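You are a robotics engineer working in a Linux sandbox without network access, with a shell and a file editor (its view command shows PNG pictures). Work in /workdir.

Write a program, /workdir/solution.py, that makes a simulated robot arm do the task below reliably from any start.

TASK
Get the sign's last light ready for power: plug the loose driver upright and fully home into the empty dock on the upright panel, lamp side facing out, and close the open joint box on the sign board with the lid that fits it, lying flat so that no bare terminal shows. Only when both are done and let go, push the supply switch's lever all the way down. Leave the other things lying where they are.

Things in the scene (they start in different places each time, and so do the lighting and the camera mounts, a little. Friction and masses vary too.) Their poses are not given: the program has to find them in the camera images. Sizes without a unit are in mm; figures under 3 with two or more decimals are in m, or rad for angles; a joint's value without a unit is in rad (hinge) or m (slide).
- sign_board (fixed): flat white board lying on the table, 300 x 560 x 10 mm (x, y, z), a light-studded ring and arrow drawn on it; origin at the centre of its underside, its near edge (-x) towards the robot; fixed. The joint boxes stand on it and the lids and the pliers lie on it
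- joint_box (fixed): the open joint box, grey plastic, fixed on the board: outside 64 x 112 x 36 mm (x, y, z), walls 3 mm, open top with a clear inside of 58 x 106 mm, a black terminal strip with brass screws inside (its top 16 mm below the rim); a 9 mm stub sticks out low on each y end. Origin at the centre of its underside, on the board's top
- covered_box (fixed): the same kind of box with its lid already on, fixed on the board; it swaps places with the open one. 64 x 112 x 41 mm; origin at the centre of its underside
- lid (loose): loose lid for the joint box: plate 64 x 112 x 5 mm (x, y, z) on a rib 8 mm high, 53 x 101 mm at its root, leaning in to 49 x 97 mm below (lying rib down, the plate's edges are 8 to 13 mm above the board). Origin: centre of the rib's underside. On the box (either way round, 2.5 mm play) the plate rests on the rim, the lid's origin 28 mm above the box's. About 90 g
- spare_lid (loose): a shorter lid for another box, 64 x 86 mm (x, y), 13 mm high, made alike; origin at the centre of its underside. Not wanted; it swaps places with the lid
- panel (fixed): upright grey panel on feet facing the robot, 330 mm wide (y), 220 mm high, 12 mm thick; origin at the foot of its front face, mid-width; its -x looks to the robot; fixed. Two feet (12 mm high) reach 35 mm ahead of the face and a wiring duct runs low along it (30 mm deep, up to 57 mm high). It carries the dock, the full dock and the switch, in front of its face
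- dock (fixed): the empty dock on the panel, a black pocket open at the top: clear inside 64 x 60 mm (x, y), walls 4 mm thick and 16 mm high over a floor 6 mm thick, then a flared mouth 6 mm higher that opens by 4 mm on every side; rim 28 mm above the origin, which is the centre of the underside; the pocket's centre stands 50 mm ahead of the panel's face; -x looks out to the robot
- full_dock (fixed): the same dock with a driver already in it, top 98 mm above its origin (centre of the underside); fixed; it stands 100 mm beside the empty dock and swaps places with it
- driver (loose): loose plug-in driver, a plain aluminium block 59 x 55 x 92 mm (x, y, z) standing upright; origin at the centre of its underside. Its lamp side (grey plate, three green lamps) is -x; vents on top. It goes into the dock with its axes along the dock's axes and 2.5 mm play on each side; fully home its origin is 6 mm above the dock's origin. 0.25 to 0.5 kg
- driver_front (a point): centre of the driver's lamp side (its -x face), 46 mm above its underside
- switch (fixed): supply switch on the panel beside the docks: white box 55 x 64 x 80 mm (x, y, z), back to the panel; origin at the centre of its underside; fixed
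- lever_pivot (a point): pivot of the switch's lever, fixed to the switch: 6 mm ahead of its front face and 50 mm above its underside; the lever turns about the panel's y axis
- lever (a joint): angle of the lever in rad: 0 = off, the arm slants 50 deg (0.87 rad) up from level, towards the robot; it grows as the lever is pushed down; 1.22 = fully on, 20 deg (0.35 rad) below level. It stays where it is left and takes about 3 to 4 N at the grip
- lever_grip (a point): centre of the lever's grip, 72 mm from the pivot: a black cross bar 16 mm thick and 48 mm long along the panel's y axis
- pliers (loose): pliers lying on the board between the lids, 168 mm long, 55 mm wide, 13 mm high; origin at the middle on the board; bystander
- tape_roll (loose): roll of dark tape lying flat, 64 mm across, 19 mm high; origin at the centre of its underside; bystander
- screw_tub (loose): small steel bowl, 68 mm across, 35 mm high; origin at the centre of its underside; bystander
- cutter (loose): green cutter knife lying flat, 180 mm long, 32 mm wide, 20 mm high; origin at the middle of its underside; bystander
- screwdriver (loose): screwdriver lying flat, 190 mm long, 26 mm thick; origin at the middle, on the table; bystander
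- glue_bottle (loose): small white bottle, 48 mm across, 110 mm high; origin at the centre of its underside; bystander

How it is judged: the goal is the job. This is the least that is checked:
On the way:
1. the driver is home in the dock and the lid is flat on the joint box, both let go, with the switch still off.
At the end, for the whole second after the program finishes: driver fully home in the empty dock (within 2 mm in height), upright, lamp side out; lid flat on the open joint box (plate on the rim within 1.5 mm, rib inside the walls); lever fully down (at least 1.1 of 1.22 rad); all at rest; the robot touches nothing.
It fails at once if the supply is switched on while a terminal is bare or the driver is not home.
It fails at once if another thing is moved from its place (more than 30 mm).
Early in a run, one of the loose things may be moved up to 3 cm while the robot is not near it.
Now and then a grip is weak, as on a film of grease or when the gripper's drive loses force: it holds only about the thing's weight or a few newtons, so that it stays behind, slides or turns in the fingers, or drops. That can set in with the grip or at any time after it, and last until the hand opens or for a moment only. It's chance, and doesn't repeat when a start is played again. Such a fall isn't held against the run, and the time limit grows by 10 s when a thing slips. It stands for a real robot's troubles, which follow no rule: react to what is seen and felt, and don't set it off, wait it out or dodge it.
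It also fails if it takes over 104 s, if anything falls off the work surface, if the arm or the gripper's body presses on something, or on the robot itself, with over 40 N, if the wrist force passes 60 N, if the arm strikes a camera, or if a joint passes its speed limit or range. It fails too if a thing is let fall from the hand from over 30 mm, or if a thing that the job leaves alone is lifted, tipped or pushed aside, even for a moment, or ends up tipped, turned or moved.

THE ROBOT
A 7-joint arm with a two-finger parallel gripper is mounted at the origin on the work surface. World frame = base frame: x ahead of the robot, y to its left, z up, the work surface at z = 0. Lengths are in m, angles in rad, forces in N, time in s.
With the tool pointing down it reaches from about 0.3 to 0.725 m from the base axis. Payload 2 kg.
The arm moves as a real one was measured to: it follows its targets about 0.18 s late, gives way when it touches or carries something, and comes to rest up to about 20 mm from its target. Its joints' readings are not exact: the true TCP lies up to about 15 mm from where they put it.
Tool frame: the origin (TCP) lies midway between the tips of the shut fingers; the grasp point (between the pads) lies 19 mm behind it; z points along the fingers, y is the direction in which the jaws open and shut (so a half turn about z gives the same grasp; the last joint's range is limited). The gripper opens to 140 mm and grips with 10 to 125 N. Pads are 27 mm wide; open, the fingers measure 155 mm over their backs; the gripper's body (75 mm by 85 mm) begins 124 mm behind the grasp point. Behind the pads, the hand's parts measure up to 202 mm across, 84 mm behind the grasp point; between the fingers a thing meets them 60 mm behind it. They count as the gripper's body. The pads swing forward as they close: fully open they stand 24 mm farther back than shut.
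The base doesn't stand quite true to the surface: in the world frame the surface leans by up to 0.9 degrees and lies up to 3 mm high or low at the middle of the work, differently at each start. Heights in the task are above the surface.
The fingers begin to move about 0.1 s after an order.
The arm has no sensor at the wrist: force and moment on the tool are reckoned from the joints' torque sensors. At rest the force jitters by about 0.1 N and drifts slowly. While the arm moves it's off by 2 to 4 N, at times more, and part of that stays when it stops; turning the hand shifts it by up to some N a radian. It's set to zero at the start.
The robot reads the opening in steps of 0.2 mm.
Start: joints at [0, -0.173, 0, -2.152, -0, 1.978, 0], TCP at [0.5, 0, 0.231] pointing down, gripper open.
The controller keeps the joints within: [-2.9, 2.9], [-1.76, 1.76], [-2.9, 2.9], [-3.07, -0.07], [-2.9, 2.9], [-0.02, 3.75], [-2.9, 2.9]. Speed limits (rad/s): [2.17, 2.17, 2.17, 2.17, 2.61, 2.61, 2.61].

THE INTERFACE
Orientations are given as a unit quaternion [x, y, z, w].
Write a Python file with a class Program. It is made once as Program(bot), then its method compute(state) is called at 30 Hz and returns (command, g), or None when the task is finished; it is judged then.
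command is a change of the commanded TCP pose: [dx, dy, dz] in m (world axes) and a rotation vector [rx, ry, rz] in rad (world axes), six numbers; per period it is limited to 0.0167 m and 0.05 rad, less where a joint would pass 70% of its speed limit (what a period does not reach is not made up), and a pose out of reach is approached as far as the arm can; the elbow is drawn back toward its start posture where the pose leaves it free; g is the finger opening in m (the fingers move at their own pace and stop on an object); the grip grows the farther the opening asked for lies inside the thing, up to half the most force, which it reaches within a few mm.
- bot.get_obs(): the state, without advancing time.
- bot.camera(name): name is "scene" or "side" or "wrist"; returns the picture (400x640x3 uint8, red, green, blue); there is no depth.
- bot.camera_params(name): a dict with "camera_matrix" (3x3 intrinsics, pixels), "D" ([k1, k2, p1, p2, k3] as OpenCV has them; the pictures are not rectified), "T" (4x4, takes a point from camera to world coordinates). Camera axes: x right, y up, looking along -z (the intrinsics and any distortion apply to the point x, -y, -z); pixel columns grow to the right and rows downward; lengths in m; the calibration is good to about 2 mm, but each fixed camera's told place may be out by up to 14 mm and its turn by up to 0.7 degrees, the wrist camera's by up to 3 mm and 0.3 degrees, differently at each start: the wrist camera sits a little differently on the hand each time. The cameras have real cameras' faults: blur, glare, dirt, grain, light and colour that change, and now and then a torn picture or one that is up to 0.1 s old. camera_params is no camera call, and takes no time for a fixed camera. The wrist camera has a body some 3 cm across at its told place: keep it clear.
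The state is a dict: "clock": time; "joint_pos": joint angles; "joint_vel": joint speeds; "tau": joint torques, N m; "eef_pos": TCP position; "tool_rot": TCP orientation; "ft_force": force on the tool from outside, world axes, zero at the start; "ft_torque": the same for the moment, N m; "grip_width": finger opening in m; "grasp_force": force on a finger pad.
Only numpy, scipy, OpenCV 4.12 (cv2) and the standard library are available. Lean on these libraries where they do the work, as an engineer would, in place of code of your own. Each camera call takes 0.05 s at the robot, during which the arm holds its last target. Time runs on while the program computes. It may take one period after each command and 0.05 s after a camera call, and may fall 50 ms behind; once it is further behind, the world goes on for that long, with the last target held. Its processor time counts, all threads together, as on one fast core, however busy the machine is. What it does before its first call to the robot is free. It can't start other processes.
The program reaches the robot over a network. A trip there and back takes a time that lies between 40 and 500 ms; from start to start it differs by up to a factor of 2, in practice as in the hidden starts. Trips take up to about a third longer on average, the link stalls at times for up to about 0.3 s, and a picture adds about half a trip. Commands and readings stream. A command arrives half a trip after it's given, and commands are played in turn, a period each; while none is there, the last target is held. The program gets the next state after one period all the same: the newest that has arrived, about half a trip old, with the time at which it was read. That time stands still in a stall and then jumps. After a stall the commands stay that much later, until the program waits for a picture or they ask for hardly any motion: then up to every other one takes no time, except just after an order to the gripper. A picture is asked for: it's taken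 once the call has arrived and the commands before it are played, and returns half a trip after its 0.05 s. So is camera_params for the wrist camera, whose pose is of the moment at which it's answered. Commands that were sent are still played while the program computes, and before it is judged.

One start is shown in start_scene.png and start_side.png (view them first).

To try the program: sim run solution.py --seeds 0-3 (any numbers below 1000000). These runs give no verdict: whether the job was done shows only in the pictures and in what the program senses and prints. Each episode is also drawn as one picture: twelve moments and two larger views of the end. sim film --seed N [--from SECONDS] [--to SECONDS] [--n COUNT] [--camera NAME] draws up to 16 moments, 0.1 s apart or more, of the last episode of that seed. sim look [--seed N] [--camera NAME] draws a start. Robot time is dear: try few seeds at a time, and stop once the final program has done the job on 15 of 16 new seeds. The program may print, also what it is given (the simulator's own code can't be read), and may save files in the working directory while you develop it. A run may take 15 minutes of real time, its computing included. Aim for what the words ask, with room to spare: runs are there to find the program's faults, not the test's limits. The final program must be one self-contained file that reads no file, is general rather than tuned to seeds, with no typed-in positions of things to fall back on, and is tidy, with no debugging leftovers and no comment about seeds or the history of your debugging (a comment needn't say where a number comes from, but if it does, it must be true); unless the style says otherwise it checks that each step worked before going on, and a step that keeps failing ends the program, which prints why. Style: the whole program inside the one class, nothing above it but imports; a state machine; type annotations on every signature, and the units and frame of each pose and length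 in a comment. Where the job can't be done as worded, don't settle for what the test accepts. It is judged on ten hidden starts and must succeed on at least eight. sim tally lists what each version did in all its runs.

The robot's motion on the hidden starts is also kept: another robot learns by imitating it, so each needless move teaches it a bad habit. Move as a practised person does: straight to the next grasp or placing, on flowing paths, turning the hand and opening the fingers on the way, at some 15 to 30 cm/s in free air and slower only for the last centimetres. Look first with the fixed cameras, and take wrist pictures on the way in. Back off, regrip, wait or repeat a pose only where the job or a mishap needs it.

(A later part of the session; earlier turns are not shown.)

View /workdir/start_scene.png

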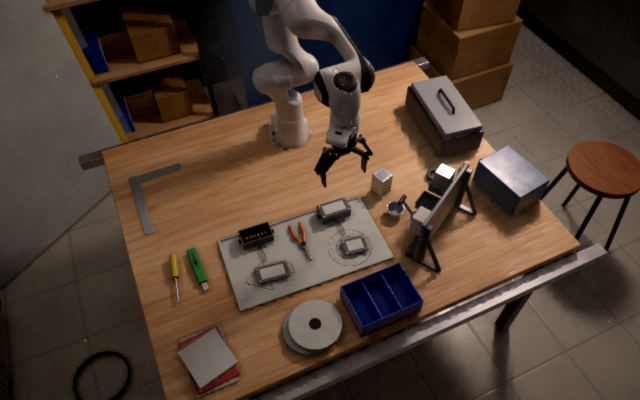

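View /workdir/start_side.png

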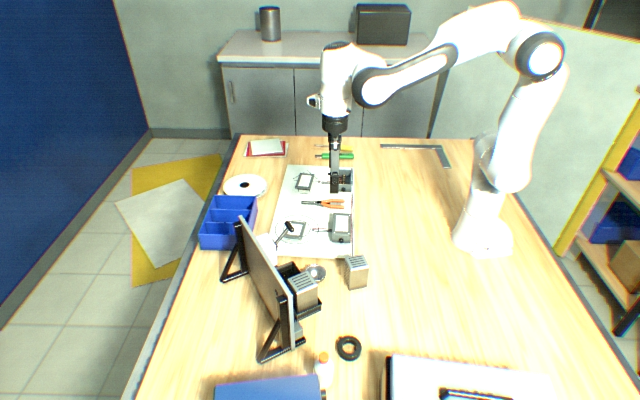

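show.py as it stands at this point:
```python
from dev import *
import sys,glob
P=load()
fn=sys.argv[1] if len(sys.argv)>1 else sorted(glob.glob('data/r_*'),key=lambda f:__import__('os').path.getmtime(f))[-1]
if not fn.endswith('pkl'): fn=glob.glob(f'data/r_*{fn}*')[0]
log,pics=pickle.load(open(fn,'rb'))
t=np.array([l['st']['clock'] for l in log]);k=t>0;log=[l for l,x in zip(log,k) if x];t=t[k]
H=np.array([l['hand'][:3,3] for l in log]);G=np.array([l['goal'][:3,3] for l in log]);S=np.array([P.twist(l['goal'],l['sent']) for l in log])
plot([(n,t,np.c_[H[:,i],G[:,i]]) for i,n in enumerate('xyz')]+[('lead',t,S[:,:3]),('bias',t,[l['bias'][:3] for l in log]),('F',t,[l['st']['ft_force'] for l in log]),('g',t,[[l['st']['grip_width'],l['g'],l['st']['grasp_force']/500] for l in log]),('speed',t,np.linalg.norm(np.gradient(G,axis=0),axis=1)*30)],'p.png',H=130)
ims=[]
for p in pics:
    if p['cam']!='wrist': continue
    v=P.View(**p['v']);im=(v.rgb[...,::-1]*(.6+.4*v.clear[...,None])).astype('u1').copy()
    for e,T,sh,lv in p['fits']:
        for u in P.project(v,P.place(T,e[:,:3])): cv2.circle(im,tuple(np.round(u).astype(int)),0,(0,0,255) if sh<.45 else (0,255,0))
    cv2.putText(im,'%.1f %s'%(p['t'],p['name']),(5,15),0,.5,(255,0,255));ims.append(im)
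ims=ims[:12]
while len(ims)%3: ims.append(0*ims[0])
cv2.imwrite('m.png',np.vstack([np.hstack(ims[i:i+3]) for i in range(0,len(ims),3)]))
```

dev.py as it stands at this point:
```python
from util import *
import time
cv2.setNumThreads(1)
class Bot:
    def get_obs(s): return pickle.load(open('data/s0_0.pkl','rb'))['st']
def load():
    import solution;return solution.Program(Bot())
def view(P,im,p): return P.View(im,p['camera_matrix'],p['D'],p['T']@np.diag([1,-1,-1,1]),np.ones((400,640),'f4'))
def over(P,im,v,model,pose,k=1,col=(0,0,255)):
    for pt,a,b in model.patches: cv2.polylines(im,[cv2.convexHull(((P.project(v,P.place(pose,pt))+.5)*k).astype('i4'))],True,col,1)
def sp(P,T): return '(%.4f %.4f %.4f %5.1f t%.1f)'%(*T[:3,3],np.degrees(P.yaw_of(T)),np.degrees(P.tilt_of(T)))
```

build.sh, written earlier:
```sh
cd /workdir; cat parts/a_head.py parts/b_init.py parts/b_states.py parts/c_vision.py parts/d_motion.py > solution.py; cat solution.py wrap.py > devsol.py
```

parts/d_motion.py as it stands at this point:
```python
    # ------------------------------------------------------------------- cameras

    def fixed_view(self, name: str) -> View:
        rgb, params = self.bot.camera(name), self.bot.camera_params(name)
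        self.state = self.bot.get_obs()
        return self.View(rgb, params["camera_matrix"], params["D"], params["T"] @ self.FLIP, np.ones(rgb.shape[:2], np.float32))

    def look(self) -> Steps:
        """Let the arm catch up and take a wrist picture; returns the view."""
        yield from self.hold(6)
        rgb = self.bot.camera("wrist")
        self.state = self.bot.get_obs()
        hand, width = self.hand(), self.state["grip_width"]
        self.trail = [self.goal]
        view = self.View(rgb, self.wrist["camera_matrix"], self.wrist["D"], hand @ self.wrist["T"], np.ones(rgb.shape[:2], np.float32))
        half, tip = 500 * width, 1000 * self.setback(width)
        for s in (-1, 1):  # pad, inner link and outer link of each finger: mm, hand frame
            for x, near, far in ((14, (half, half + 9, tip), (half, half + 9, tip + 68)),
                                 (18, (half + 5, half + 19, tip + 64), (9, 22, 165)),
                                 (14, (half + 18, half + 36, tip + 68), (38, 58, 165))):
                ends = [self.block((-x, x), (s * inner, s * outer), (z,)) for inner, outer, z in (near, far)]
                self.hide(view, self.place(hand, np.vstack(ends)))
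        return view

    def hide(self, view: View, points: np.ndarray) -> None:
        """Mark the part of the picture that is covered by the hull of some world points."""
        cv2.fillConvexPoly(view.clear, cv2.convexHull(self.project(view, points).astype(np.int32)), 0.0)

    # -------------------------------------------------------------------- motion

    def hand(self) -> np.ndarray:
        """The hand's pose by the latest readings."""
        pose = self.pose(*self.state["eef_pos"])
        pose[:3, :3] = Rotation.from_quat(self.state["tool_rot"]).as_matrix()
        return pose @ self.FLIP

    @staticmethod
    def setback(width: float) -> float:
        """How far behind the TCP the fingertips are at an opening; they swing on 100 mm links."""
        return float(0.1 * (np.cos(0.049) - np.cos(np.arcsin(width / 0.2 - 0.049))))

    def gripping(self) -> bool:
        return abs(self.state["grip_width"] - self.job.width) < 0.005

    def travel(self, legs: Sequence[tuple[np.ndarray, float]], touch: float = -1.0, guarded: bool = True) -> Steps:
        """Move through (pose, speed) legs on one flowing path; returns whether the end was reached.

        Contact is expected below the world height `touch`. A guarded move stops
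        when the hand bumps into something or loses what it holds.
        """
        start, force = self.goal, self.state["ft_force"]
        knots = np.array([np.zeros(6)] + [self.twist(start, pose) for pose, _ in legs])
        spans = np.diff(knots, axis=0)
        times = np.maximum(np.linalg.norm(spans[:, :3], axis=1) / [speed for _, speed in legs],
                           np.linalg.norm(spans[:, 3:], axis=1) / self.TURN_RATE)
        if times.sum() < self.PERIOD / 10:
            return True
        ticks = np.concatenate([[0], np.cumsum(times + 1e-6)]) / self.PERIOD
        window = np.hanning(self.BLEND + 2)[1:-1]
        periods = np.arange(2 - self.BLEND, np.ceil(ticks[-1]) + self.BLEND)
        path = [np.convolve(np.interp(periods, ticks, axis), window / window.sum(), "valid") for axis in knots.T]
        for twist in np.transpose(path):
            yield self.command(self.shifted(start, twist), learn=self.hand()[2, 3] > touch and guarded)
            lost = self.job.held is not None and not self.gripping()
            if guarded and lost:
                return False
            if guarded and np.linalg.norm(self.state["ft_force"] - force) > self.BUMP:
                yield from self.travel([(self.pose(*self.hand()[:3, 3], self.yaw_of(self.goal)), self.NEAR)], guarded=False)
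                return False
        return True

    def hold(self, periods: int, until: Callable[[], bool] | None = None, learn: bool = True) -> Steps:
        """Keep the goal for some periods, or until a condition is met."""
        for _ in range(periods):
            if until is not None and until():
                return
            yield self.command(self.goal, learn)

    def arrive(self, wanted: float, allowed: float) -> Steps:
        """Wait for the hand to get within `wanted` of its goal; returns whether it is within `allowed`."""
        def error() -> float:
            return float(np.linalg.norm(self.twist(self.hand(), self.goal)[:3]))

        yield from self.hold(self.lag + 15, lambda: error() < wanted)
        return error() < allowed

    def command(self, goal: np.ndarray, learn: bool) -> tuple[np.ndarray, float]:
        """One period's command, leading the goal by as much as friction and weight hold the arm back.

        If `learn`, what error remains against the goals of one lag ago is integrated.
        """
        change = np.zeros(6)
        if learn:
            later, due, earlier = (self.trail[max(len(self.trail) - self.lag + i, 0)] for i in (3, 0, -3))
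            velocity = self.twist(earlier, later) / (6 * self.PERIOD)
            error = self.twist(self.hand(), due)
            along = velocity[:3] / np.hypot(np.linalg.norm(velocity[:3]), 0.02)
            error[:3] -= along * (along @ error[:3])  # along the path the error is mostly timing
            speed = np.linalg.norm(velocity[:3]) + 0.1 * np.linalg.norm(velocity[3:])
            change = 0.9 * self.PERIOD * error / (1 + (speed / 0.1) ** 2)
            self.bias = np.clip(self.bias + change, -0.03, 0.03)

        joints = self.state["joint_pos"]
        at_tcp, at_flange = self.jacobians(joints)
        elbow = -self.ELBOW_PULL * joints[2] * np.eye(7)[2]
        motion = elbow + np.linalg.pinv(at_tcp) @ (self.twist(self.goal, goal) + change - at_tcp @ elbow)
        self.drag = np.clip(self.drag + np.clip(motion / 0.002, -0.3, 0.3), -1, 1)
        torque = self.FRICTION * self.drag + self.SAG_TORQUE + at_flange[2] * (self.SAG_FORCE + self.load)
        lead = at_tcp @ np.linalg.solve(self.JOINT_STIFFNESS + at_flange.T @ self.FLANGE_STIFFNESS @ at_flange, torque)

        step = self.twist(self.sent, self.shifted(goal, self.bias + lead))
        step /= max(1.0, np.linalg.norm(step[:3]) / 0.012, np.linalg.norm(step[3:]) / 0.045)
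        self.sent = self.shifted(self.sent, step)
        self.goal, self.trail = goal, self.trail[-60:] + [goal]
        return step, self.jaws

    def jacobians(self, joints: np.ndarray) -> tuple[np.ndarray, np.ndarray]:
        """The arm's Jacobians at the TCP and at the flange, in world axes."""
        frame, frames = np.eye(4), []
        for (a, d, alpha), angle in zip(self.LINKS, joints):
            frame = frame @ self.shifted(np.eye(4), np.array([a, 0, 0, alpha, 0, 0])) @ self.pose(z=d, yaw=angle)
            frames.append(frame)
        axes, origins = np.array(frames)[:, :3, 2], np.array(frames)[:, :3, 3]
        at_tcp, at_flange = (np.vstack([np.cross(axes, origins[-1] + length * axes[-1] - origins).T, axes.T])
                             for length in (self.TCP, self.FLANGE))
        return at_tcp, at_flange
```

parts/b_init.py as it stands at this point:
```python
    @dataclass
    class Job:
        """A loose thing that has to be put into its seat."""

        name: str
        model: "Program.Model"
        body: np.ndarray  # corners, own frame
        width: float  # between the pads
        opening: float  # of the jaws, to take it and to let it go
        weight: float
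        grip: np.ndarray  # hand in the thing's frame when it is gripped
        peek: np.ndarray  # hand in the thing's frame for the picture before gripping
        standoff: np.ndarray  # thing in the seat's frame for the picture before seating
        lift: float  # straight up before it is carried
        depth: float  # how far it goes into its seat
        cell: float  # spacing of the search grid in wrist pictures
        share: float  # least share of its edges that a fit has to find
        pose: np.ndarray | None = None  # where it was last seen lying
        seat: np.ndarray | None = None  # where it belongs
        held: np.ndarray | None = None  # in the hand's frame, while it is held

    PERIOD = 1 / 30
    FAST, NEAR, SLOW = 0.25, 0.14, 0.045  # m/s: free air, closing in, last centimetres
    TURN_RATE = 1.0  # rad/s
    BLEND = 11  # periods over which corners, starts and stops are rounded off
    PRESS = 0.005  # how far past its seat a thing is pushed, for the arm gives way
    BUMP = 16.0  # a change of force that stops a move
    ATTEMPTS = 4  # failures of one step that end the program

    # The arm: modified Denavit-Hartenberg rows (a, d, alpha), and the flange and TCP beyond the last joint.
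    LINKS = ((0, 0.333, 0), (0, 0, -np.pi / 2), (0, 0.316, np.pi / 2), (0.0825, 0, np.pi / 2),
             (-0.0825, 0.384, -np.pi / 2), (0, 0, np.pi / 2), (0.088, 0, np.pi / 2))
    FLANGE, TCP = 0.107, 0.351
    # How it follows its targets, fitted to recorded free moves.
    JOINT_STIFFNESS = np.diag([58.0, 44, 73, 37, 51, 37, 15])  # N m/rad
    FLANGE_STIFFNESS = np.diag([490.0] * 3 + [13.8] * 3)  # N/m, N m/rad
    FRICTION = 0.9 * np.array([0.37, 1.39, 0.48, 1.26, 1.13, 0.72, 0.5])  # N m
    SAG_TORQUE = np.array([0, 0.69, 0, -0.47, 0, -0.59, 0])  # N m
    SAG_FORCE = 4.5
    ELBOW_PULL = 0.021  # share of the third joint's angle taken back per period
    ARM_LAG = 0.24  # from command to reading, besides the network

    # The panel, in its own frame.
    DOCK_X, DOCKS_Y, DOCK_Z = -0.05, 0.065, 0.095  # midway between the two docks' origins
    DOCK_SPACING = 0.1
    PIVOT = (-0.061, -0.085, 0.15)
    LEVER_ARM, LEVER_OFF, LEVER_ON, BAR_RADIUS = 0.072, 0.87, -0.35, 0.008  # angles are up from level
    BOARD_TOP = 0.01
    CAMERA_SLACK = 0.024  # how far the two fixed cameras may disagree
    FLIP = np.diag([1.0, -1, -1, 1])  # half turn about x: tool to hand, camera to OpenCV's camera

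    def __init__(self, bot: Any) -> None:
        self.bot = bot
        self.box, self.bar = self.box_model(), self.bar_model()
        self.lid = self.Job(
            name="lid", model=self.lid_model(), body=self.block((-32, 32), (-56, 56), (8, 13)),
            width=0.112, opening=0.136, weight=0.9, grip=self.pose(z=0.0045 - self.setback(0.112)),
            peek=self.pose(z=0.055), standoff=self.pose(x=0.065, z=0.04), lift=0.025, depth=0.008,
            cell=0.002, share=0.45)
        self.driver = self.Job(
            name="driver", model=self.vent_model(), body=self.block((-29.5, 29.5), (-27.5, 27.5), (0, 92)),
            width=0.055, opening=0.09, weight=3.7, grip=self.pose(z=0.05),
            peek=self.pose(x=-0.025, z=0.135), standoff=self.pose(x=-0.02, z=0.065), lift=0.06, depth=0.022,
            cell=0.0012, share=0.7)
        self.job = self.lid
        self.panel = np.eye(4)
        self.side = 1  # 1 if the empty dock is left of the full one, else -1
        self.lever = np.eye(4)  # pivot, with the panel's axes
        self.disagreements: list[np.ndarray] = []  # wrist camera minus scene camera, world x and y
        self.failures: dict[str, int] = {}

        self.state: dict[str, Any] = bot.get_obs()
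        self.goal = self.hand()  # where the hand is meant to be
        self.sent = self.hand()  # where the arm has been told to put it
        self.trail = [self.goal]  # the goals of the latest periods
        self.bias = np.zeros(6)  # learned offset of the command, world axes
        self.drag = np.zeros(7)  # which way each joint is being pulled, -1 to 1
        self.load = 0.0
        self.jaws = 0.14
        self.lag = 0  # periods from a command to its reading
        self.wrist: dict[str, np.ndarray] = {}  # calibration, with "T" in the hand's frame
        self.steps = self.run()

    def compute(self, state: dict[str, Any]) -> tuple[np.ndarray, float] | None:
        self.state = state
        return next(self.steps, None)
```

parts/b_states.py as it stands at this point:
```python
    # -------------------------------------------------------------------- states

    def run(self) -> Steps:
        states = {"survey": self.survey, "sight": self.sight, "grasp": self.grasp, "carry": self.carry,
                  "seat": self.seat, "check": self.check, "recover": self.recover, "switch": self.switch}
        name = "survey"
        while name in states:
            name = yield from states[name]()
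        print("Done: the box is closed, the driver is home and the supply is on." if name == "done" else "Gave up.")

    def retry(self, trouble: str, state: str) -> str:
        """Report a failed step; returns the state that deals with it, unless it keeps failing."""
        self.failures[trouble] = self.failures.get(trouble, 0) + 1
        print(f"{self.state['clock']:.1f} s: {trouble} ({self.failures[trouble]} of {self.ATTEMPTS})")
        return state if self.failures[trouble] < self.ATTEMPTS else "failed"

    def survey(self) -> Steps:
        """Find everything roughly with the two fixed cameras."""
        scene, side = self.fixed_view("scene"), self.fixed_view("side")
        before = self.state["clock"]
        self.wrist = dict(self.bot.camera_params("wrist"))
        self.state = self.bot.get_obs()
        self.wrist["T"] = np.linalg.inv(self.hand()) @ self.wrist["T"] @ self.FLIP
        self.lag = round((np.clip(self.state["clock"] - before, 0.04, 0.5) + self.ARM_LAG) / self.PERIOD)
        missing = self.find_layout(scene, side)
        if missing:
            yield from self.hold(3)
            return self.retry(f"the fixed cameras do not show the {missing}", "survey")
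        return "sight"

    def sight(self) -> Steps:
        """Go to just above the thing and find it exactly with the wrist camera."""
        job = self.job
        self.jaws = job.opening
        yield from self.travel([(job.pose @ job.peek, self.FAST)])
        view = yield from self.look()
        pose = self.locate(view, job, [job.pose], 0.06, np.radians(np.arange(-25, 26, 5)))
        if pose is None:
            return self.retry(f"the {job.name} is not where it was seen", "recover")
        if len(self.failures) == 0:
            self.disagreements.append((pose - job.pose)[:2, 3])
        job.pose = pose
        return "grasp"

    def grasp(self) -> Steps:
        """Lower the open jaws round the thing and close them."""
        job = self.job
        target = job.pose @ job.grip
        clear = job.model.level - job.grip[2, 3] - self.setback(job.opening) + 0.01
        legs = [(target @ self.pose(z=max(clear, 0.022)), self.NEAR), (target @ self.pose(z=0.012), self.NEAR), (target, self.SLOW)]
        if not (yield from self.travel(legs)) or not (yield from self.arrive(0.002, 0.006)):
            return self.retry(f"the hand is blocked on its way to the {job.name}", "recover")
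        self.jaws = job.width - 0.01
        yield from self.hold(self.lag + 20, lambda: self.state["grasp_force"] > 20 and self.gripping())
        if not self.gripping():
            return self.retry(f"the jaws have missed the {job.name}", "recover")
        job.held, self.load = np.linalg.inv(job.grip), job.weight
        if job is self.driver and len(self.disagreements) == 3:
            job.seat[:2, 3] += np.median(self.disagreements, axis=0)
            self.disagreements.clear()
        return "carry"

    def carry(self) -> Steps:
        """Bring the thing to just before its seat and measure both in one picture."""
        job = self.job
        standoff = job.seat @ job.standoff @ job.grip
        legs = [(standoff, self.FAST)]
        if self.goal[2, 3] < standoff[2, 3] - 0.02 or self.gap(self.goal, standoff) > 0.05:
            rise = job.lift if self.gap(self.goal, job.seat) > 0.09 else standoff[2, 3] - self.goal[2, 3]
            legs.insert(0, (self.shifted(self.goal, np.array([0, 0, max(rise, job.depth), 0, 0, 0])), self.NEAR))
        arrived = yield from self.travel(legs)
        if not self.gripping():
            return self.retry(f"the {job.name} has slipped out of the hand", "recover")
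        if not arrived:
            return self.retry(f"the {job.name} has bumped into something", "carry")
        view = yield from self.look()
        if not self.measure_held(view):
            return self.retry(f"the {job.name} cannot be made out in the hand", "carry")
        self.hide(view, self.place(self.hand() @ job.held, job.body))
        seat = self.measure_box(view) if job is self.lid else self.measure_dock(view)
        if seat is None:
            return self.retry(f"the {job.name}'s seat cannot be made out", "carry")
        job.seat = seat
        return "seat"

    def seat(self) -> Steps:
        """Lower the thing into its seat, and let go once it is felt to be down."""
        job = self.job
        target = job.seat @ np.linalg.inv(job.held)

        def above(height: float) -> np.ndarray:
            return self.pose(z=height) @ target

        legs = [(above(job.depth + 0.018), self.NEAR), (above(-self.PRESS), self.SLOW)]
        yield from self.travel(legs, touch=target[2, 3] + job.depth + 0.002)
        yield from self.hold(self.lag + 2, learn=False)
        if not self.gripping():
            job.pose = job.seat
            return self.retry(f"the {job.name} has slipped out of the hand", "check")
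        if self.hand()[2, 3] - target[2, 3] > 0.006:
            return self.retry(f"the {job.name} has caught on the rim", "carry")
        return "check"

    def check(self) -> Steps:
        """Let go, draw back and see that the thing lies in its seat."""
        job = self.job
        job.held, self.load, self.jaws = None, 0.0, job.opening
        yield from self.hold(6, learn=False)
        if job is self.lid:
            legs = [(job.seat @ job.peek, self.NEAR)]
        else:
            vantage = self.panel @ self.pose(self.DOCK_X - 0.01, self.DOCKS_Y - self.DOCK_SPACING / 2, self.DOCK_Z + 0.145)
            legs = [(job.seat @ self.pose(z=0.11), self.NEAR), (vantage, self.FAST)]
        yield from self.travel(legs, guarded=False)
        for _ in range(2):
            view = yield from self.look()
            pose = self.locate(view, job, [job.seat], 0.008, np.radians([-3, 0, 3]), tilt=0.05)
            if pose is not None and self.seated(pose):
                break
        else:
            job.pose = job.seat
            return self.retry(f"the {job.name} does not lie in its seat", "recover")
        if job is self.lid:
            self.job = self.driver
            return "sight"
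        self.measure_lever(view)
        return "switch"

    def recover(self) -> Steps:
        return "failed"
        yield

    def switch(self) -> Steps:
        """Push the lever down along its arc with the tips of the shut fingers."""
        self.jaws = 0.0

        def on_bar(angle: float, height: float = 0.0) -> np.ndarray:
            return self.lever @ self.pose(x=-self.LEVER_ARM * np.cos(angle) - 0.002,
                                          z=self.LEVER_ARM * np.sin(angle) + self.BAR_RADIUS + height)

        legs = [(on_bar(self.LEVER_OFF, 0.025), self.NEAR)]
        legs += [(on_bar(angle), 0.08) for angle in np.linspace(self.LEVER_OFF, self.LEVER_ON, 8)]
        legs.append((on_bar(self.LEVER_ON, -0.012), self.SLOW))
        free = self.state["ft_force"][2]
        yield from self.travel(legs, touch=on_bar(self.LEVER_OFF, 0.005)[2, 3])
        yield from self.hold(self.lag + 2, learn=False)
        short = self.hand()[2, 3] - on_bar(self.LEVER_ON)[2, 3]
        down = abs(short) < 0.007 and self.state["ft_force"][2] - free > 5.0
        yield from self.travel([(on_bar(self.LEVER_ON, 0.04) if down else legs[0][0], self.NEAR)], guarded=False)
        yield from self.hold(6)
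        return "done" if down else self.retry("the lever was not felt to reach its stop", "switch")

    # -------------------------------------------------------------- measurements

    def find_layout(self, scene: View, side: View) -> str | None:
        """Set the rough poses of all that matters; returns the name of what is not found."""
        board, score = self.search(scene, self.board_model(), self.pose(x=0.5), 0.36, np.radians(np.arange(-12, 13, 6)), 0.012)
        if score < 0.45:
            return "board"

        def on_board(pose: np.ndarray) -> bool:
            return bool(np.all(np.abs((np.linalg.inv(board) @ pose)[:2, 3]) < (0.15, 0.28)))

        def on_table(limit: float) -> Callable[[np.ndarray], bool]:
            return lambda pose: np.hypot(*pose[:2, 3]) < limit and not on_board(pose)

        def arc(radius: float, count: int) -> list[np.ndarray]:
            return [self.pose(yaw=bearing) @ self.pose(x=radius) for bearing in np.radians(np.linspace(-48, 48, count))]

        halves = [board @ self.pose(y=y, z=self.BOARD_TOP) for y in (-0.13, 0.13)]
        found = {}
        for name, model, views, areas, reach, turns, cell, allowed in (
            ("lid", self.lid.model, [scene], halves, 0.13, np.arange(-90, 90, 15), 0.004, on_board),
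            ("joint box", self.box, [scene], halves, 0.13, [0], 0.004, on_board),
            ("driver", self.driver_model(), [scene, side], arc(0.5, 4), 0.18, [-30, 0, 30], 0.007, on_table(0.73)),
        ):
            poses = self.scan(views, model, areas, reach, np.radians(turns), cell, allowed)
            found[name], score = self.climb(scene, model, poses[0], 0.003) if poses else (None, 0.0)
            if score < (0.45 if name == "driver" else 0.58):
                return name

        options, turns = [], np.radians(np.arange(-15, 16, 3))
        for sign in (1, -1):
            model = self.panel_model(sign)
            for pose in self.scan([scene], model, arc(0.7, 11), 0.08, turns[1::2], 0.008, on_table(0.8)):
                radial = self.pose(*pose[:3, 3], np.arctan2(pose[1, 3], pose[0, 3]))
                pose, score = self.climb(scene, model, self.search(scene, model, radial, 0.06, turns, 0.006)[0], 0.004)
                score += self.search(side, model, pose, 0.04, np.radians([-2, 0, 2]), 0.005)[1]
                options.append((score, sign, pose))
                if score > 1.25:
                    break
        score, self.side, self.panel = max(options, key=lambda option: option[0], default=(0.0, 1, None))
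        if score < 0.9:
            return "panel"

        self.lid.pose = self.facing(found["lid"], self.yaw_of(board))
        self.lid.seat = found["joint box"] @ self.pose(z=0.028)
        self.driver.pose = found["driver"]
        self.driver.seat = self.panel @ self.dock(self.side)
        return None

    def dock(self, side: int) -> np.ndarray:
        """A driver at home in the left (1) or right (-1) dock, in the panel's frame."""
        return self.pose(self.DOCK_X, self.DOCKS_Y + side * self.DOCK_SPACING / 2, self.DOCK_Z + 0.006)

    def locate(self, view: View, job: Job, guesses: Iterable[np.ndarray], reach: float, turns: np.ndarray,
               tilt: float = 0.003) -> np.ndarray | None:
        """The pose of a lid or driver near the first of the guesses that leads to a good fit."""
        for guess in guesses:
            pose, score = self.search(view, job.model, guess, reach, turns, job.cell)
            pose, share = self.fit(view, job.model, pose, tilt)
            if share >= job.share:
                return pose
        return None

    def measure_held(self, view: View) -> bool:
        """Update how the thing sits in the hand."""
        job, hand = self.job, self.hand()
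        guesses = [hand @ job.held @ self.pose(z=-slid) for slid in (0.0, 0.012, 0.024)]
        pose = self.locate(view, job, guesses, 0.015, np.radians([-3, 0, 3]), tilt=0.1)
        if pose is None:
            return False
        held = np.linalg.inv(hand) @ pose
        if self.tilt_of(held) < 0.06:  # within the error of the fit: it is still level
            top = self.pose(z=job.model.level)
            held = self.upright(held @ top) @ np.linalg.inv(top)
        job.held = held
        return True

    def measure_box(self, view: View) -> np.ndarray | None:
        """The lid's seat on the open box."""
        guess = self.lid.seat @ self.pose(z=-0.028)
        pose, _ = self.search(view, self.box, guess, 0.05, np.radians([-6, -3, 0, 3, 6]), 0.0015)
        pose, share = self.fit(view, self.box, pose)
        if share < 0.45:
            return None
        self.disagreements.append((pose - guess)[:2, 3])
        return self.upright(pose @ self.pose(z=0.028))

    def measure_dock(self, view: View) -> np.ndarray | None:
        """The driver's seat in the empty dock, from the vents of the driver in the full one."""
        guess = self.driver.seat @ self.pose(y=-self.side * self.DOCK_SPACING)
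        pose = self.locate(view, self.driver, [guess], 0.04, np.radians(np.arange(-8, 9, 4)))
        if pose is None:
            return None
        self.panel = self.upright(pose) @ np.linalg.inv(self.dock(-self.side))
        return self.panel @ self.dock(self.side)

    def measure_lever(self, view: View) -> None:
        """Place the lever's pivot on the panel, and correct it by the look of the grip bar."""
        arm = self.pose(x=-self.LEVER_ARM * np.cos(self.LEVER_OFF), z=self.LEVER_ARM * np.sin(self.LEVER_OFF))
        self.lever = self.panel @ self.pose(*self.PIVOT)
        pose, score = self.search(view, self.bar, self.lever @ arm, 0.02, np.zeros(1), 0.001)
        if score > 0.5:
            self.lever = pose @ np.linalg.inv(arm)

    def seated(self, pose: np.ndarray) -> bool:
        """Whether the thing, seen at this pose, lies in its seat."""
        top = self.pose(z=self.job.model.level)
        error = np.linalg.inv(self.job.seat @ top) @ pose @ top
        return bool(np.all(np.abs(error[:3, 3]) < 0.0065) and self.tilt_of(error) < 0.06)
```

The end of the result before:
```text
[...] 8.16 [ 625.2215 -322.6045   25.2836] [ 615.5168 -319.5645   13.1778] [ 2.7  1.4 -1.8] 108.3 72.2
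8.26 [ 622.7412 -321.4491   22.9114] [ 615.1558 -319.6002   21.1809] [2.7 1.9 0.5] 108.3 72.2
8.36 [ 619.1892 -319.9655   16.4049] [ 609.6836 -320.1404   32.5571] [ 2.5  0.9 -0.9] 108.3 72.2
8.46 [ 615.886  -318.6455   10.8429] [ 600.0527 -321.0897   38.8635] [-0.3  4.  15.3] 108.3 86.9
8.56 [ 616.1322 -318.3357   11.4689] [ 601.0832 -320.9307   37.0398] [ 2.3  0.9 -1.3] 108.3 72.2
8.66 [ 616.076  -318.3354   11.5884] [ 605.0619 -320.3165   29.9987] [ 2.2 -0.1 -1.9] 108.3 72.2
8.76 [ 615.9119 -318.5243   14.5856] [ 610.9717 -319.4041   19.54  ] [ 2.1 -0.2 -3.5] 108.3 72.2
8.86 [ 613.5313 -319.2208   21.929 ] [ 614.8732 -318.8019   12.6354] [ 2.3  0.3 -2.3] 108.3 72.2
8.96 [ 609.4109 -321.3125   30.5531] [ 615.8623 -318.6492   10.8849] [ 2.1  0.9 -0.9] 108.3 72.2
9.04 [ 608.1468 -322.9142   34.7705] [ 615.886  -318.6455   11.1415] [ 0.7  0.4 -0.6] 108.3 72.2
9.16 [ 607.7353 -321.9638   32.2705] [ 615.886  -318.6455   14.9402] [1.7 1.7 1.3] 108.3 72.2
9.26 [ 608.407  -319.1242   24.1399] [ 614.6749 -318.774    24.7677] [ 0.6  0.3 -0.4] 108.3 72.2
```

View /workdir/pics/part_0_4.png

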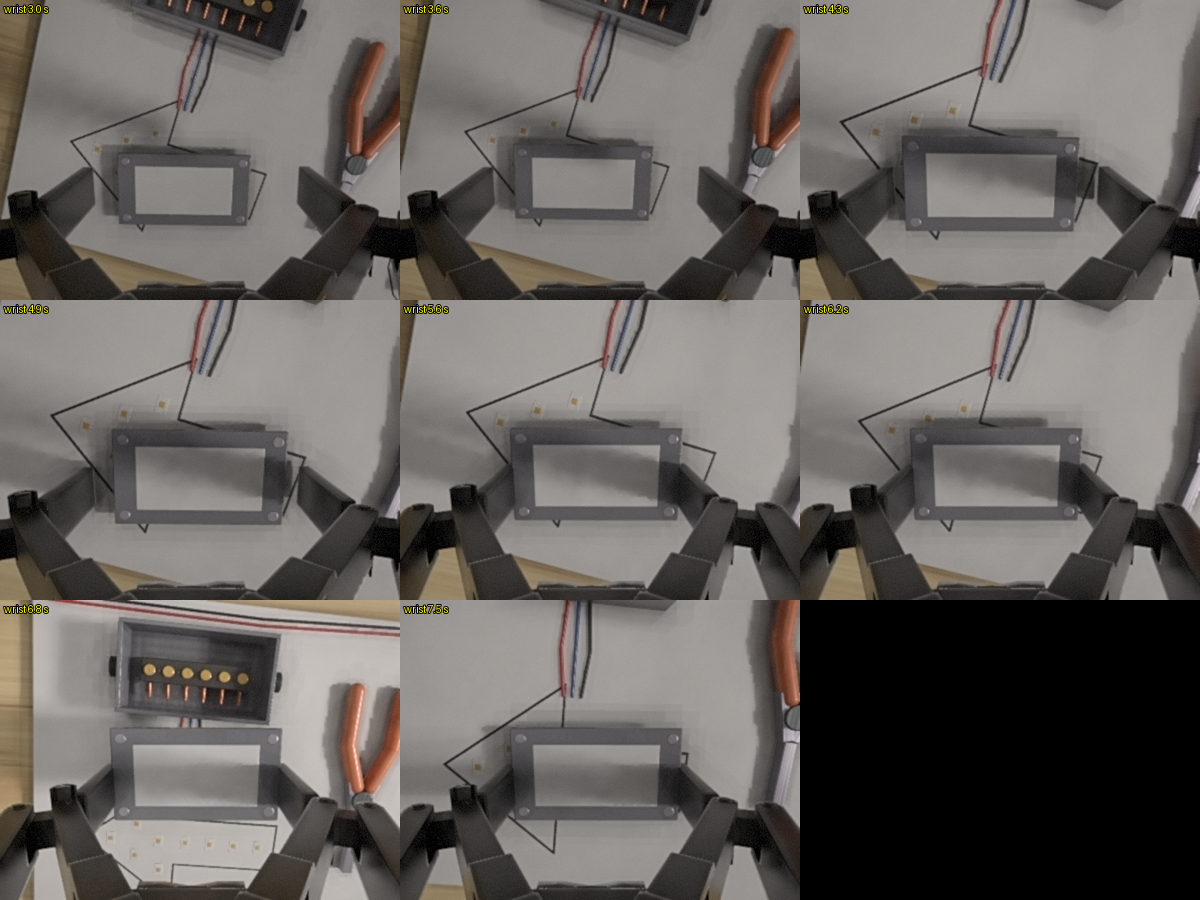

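```bash
cd /workdir; python3 - <<'E'
s=open('parts/d_motion.py').read()
a=s.index("            lost = self.job.held");b=s.index("        return True\n\n    def hold")
s=s[:a]+'''            lost = self.job.held is not None and not self.gripping()
            pushed = pushed + 1 if np.linalg.norm(self.state["ft_force"] - self.free) > self.BUMP else 0
            if guarded and (lost or pushed >= 3):
                return False
'''+s[b:]
s=s.replace('start, force = self.goal, self.state["ft_force"]','start, pushed = self.goal, 0').replace("        self.trail = [self.goal]\n","        self.trail, self.free = [self.goal], self.state[\"ft_force\"]\n")
open('parts/d_motion.py','w').write(s)
s=open('parts/b_init.py').read()
s=s.replace("        self.load = 0.0\n","        self.load = 0.0\n        self.free = np.zeros(3)  # the force reading while nothing is touched\n").replace("z=0.0045 - self.setback(0.112)","z=0.0095 - self.setback(0.112)")
open('parts/b_init.py','w').write(s)
s=open('parts/b_states.py').read()
s=s.replace('        free = self.state["ft_force"][2]\n','').replace('[2] - free >','[2] - self.free[2] >')
open('parts/b_states.py','w').write(s)
s=open('parts/d_motion.py').read().replace("self.job.width) < 0.005","self.job.width + 0.002) < 0.005");open('parts/d_motion.py','w').write(s)
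s=open('parts/b_states.py').read().replace("job.width - 0.01\n","job.width - 0.012\n");open('parts/b_states.py','w').write(s)
E
cat > extra.py <<'E'
_B2=Program
class Program(_B2):
    def arrive(s,*a):
        r=yield from super().arrive(*a)
        v=yield from s.look(); s.locate(v,s.job,[s.job.pose],.01,np.zeros(1))
        return r
    def sight(s):
        r=yield from super().sight()
        v=yield from s.look(); s.locate(v,s.job,[s.job.pose],.01,np.zeros(1))
        return r
E
sh build.sh; cat devsol.py extra.py > dev2.py; sim run dev2.py --seeds 4; python3 show.py
```

View /workdir/p.png

View /workdir/m.png

```text
seed 4: ran (11.38 s, 0.46 s of it while the program computed)
  peaks (forces smoothed over 0.04 s; joint_speed as a share of its limit): {'wrist_N': 14.22, 'joint_speed': 0.37}
  printed:
    LOG data/r_219402025.pkl
    lag 10 lid (592.0 -317.0 10.0 y15.0 t0.0) box (432.0 -329.0 38.0 y-2.0 t0.0) drv (376.6 242.6 0.0 y12.0 t0.0) dock (556.0 375.5 101.0 y27.3 t0.0) 1
      2.9 sight:lid fit n182 (624.5 -321.8 11.5 y13.9 t0.1) sh 0.62 inhand (29.4 -11.1 -51.7 y-0.6 t0.3)
      3.4 sight:lid fit n182 (621.5 -323.3 10.7 y13.7 t0.1) sh 0.63 inhand (22.7 -12.1 -54.4 y-1.0 t0.5)
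      5.9 grasp:lid fit n182 (620.1 -323.3 13.7 y13.7 t0.2) sh 0.58 inhand (-4.8 0.4 6.0 y-0.3 t0.1)
      7.8 carry:lid fit n182 (489.4 -333.2 82.3 y-2.9 t2.3) sh 0.55 inhand (-6.8 -1.9 7.4 y-0.9 t2.6)
      7.8 carry:lid fit n252 (459.1 -335.0 17.1 y-3.1 t0.1) sh 0.83 inhand (-37.1 -5.3 -57.7 y-1.0 t0.5)
    9.6 s: the lid has caught on the rim (1 of 4)
       seat end err mm [0.3 1.  8.4] F [-3.   4.1 13.4]
    9.7 s: the lid has bumped into something (1 of 4)
    9.8 s: the lid has bumped into something (2 of 4)
    9.9 s: the lid has bumped into something (3 of 4)
    10.0 s: the lid has bumped into something (4 of 4)
    Gave up.
seed 4 drawn, picture: /workdir/pics/film_7_4.png
1 run
```

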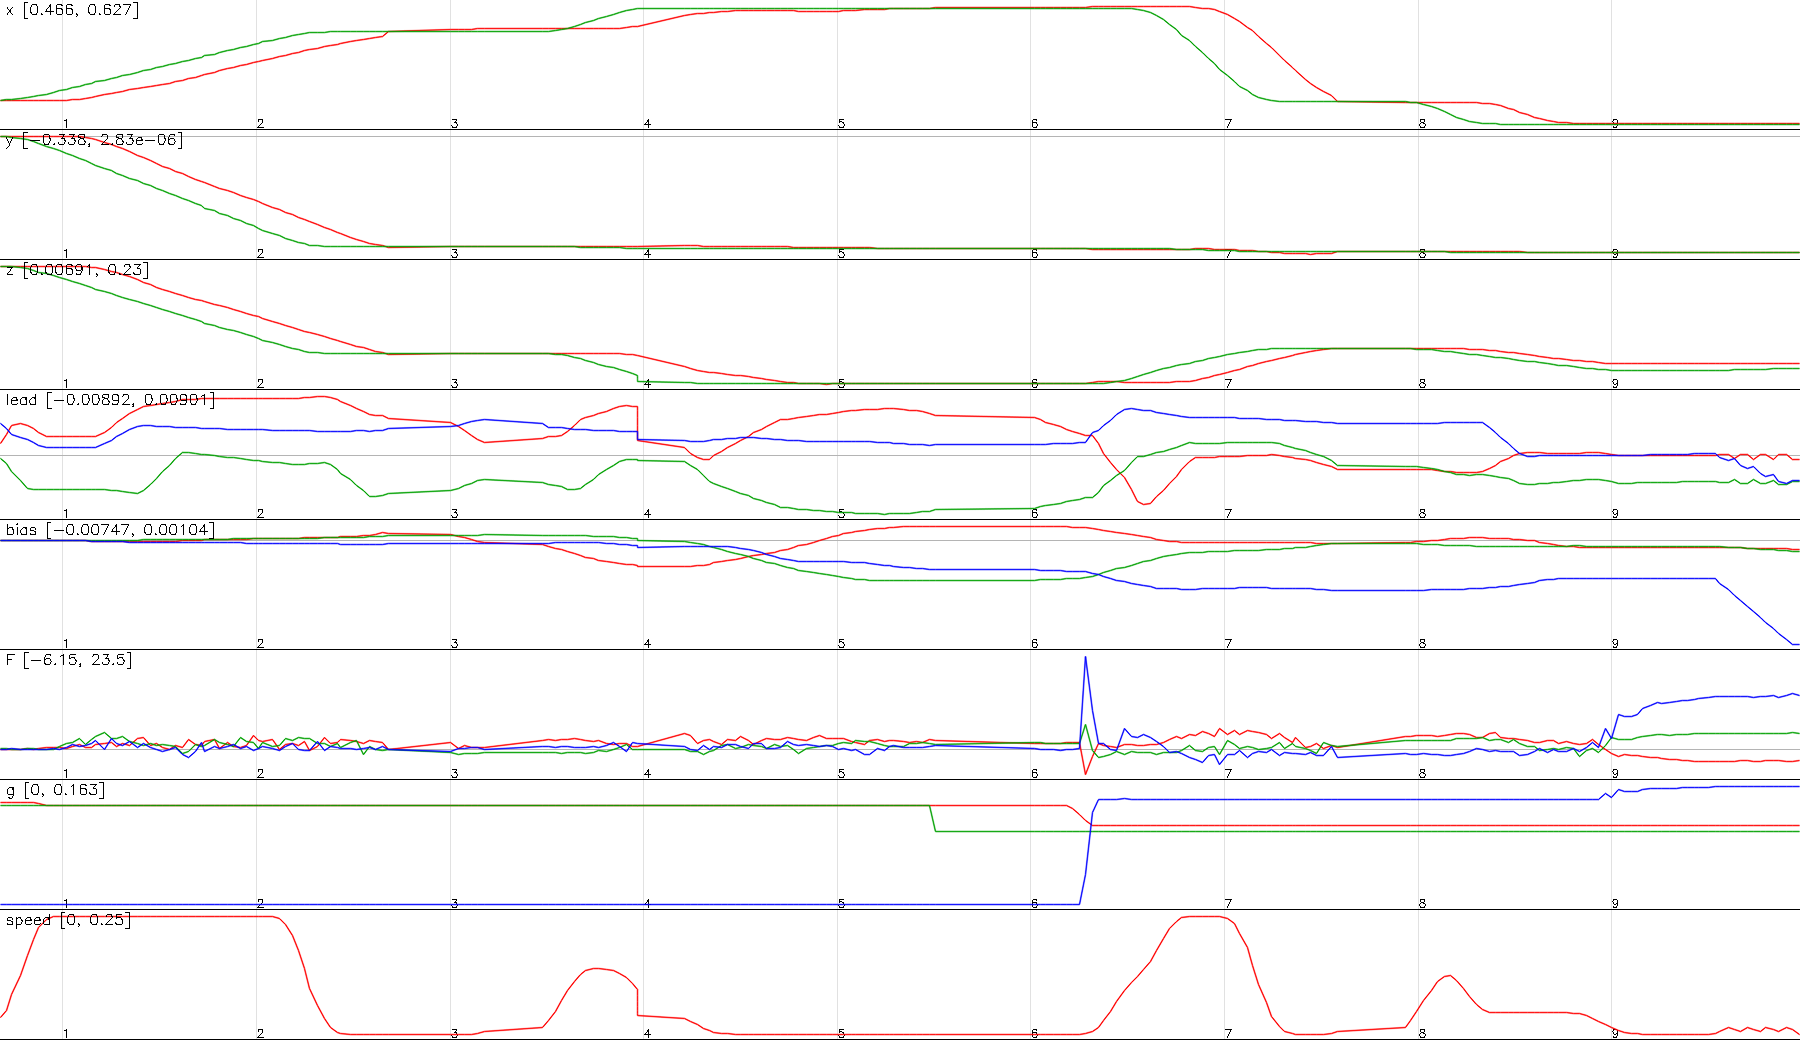

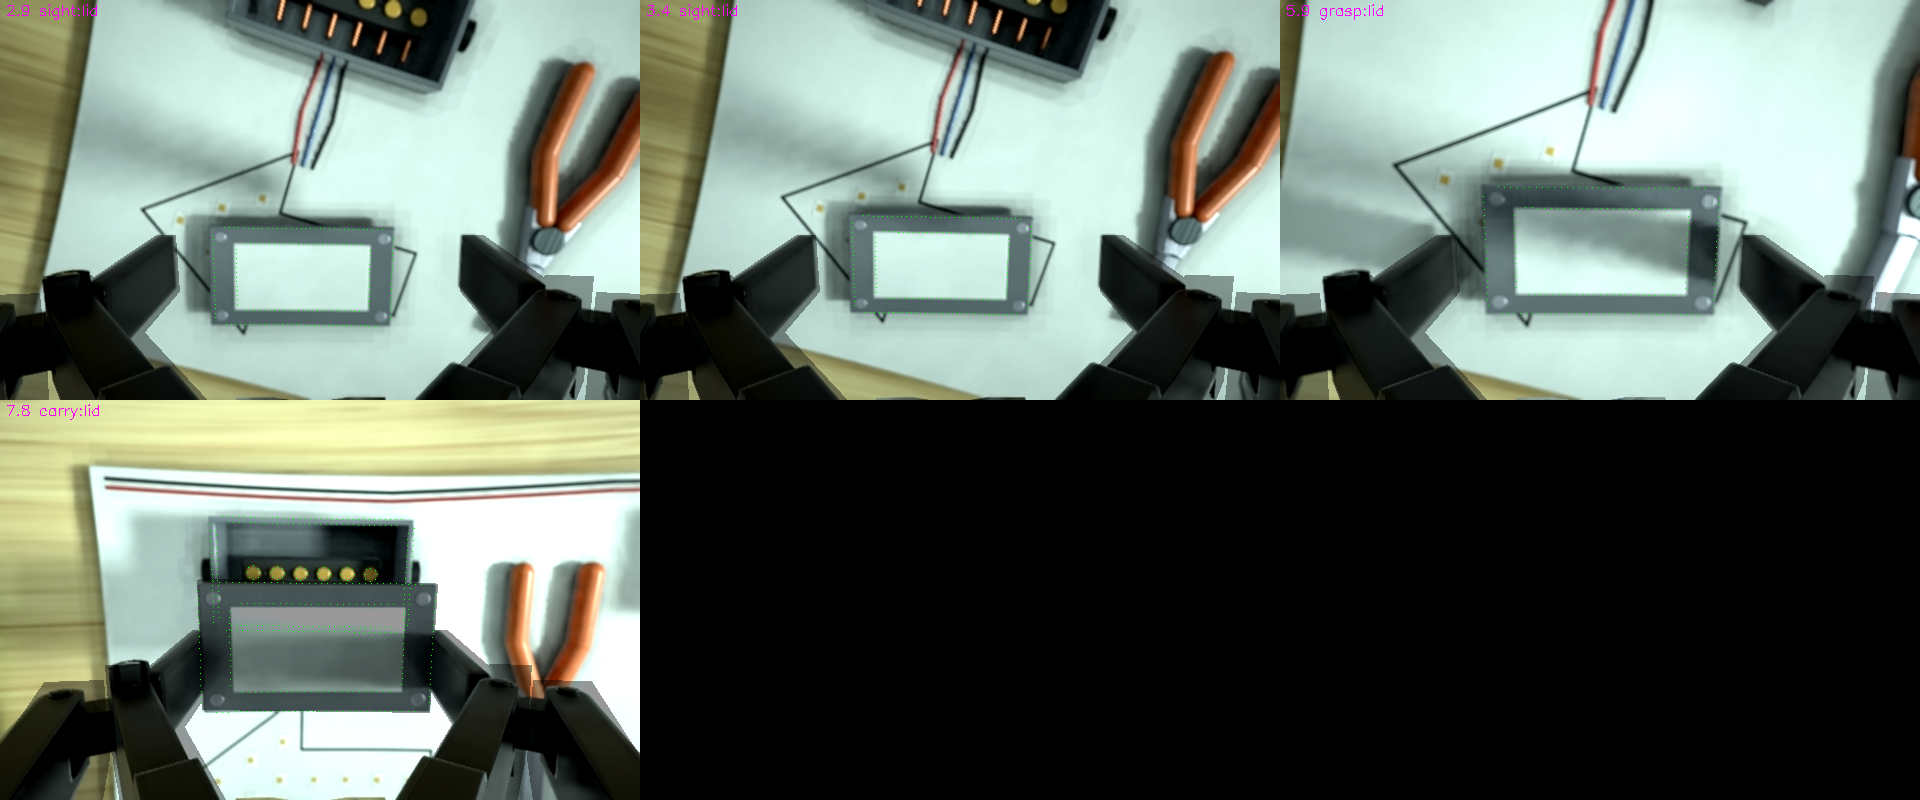

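```bash
cd /workdir; python3 -c "
from dev import *
import glob
log,pics=pickle.load(open(glob.glob('data/r_219402025*')[0],'rb'))
for l in log:
    s=l['st']
    if 6.15<s['clock']<6.5 or 8.85<s['clock']<9.2: print('%.2f'%s['clock'],l['hand'][:3,3]*1e3,np.degrees(R.from_matrix(l['hand'][:3,:3]).as_rotvec()),s['ft_force'].round(1),s['ft_torque'].round(2),round(s['grip_width']*1e3,1),round(s['grasp_force'],1))
cv2.imwrite('m.png',np.hstack([cv2.resize(cv2.convertScaleAbs(p['v']['rgb'][160:330,130:510,::-1],alpha=2.2),None,fx=2.5,fy=2.5,interpolation=cv2.INTER_CUBIC) for p in pics[-2:]]))
"; sim film --seed 4 --from 8.6 --to 9.6 --n 4 --camera wrist
```

View /workdir/m.png

View /workdir/pics/film_7_4.png

```text
6.18 [ 624.8545 -322.5055    7.6782] [-0.1063  0.1308 14.047 ] [1.6 1.4 0.1] [ 0.21 -0.24 -0.01] 136.0 0.0
6.22 [ 624.8847 -322.4977    7.6883] [-0.1077  0.1273 14.046 ] [1.8 1.4 0.1] [ 0.16 -0.25  0.  ] 132.0 0.0
6.25 [ 624.9285 -322.49      7.6906] [-0.11    0.1218 14.0438] [1.8 1.4 0.1] [ 0.17 -0.25  0.03] 124.0 0.0
6.28 [ 624.9412 -322.4865    7.6781] [-0.1129  0.122  14.042 ] [-6.1  6.2 23.5] [-1.54  0.93 -0.19] 115.9 20.3
6.32 [ 626.3386 -325.6732    9.9093] [-0.5773 -0.0185 14.0379] [-1.9 -0.2  9.7] [0.63 1.06 0.17] 108.6 63.2
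6.35 [ 627.2548 -326.4292   11.508 ] [-0.6369 -0.1719 13.9841] [ 1.5 -1.9  1.5] [-0.2  -0.21  0.11] 108.3 72.0
6.38 [ 627.4334 -326.6122   11.824 ] [-0.6359 -0.2117 13.9672] [ 1.1 -1.7  1.5] [-0.24 -0.15  0.07] 108.3 72.0
6.41 [ 627.3349 -326.5521   11.5725] [-0.6029 -0.2094 13.9562] [ 0.7 -1.3 -0. ] [-0.22 -0.03  0.1 ] 108.3 72.0
6.44 [ 627.1259 -326.2856   10.888 ] [-0.5525 -0.1769 13.9569] [ 0.6 -0.5 -0.2] [-0.09 -0.04  0.06] 108.3 72.0
6.48 [ 626.9658 -325.9756   10.1565] [-0.5079 -0.1432 13.9666] [ 1.4 -1.2  5.3] [-0.12  0.13  0.11] 108.3 72.5
8.87 [ 466.548  -333.4799   49.7257] [-0.0035  0.1539 -2.6186] [ 1.5 -0.3  0.4] [-0.11 -0.15  0.06] 108.3 72.0
8.90 [ 466.4362 -333.1394   48.6584] [-0.0152  0.139  -2.5972] [2.5 0.2 1.7] [-0.06 -0.23  0.06] 108.3 72.0
8.93 [ 466.395  -332.8156   47.548 ] [-0.0269  0.1255 -2.5714] [ 1.2 -0.8  0.6] [-0.17 -0.09  0.07] 108.3 72.0
8.97 [ 466.4086 -332.5237   46.3925] [-0.0388  0.1117 -2.5461] [-0.1  1.1  5.3] [-0.34  0.2   0.04] 108.3 76.2
9.00 [ 466.4976 -332.7403   46.3445] [-0.1132  0.0945 -2.478 ] [-1.   3.1  2.8] [ 0.72  0.54 -0.14] 108.3 73.7
9.03 [ 466.6843 -332.8243   46.2504] [-0.1457  0.0559 -2.4616] [-1.7  2.5  8.7] [ 0.13  0.94 -0.16] 108.3 78.7
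9.07 [ 466.6295 -332.827    46.2072] [-0.1441  0.0555 -2.4605] [-1.3  2.5  8.2] [ 0.34  0.74 -0.11] 108.3 77.8
9.10 [ 466.6348 -332.8062   46.1974] [-0.1362  0.0517 -2.4627] [-1.4  2.5  8.4] [ 0.28  0.84 -0.12] 108.3 77.4
9.13 [ 466.6329 -332.816    46.1891] [-0.1281  0.0451 -2.469 ] [-1.4  3.1  8.9] [ 0.43  0.85 -0.16] 108.3 77.9
9.16 [ 466.6357 -332.8112   46.1798] [-0.1214  0.0402 -2.4725] [-1.8  3.2 10.4] [ 0.34  0.97 -0.17] 108.3 79.0
picture: /workdir/pics/part_1_4.png
```

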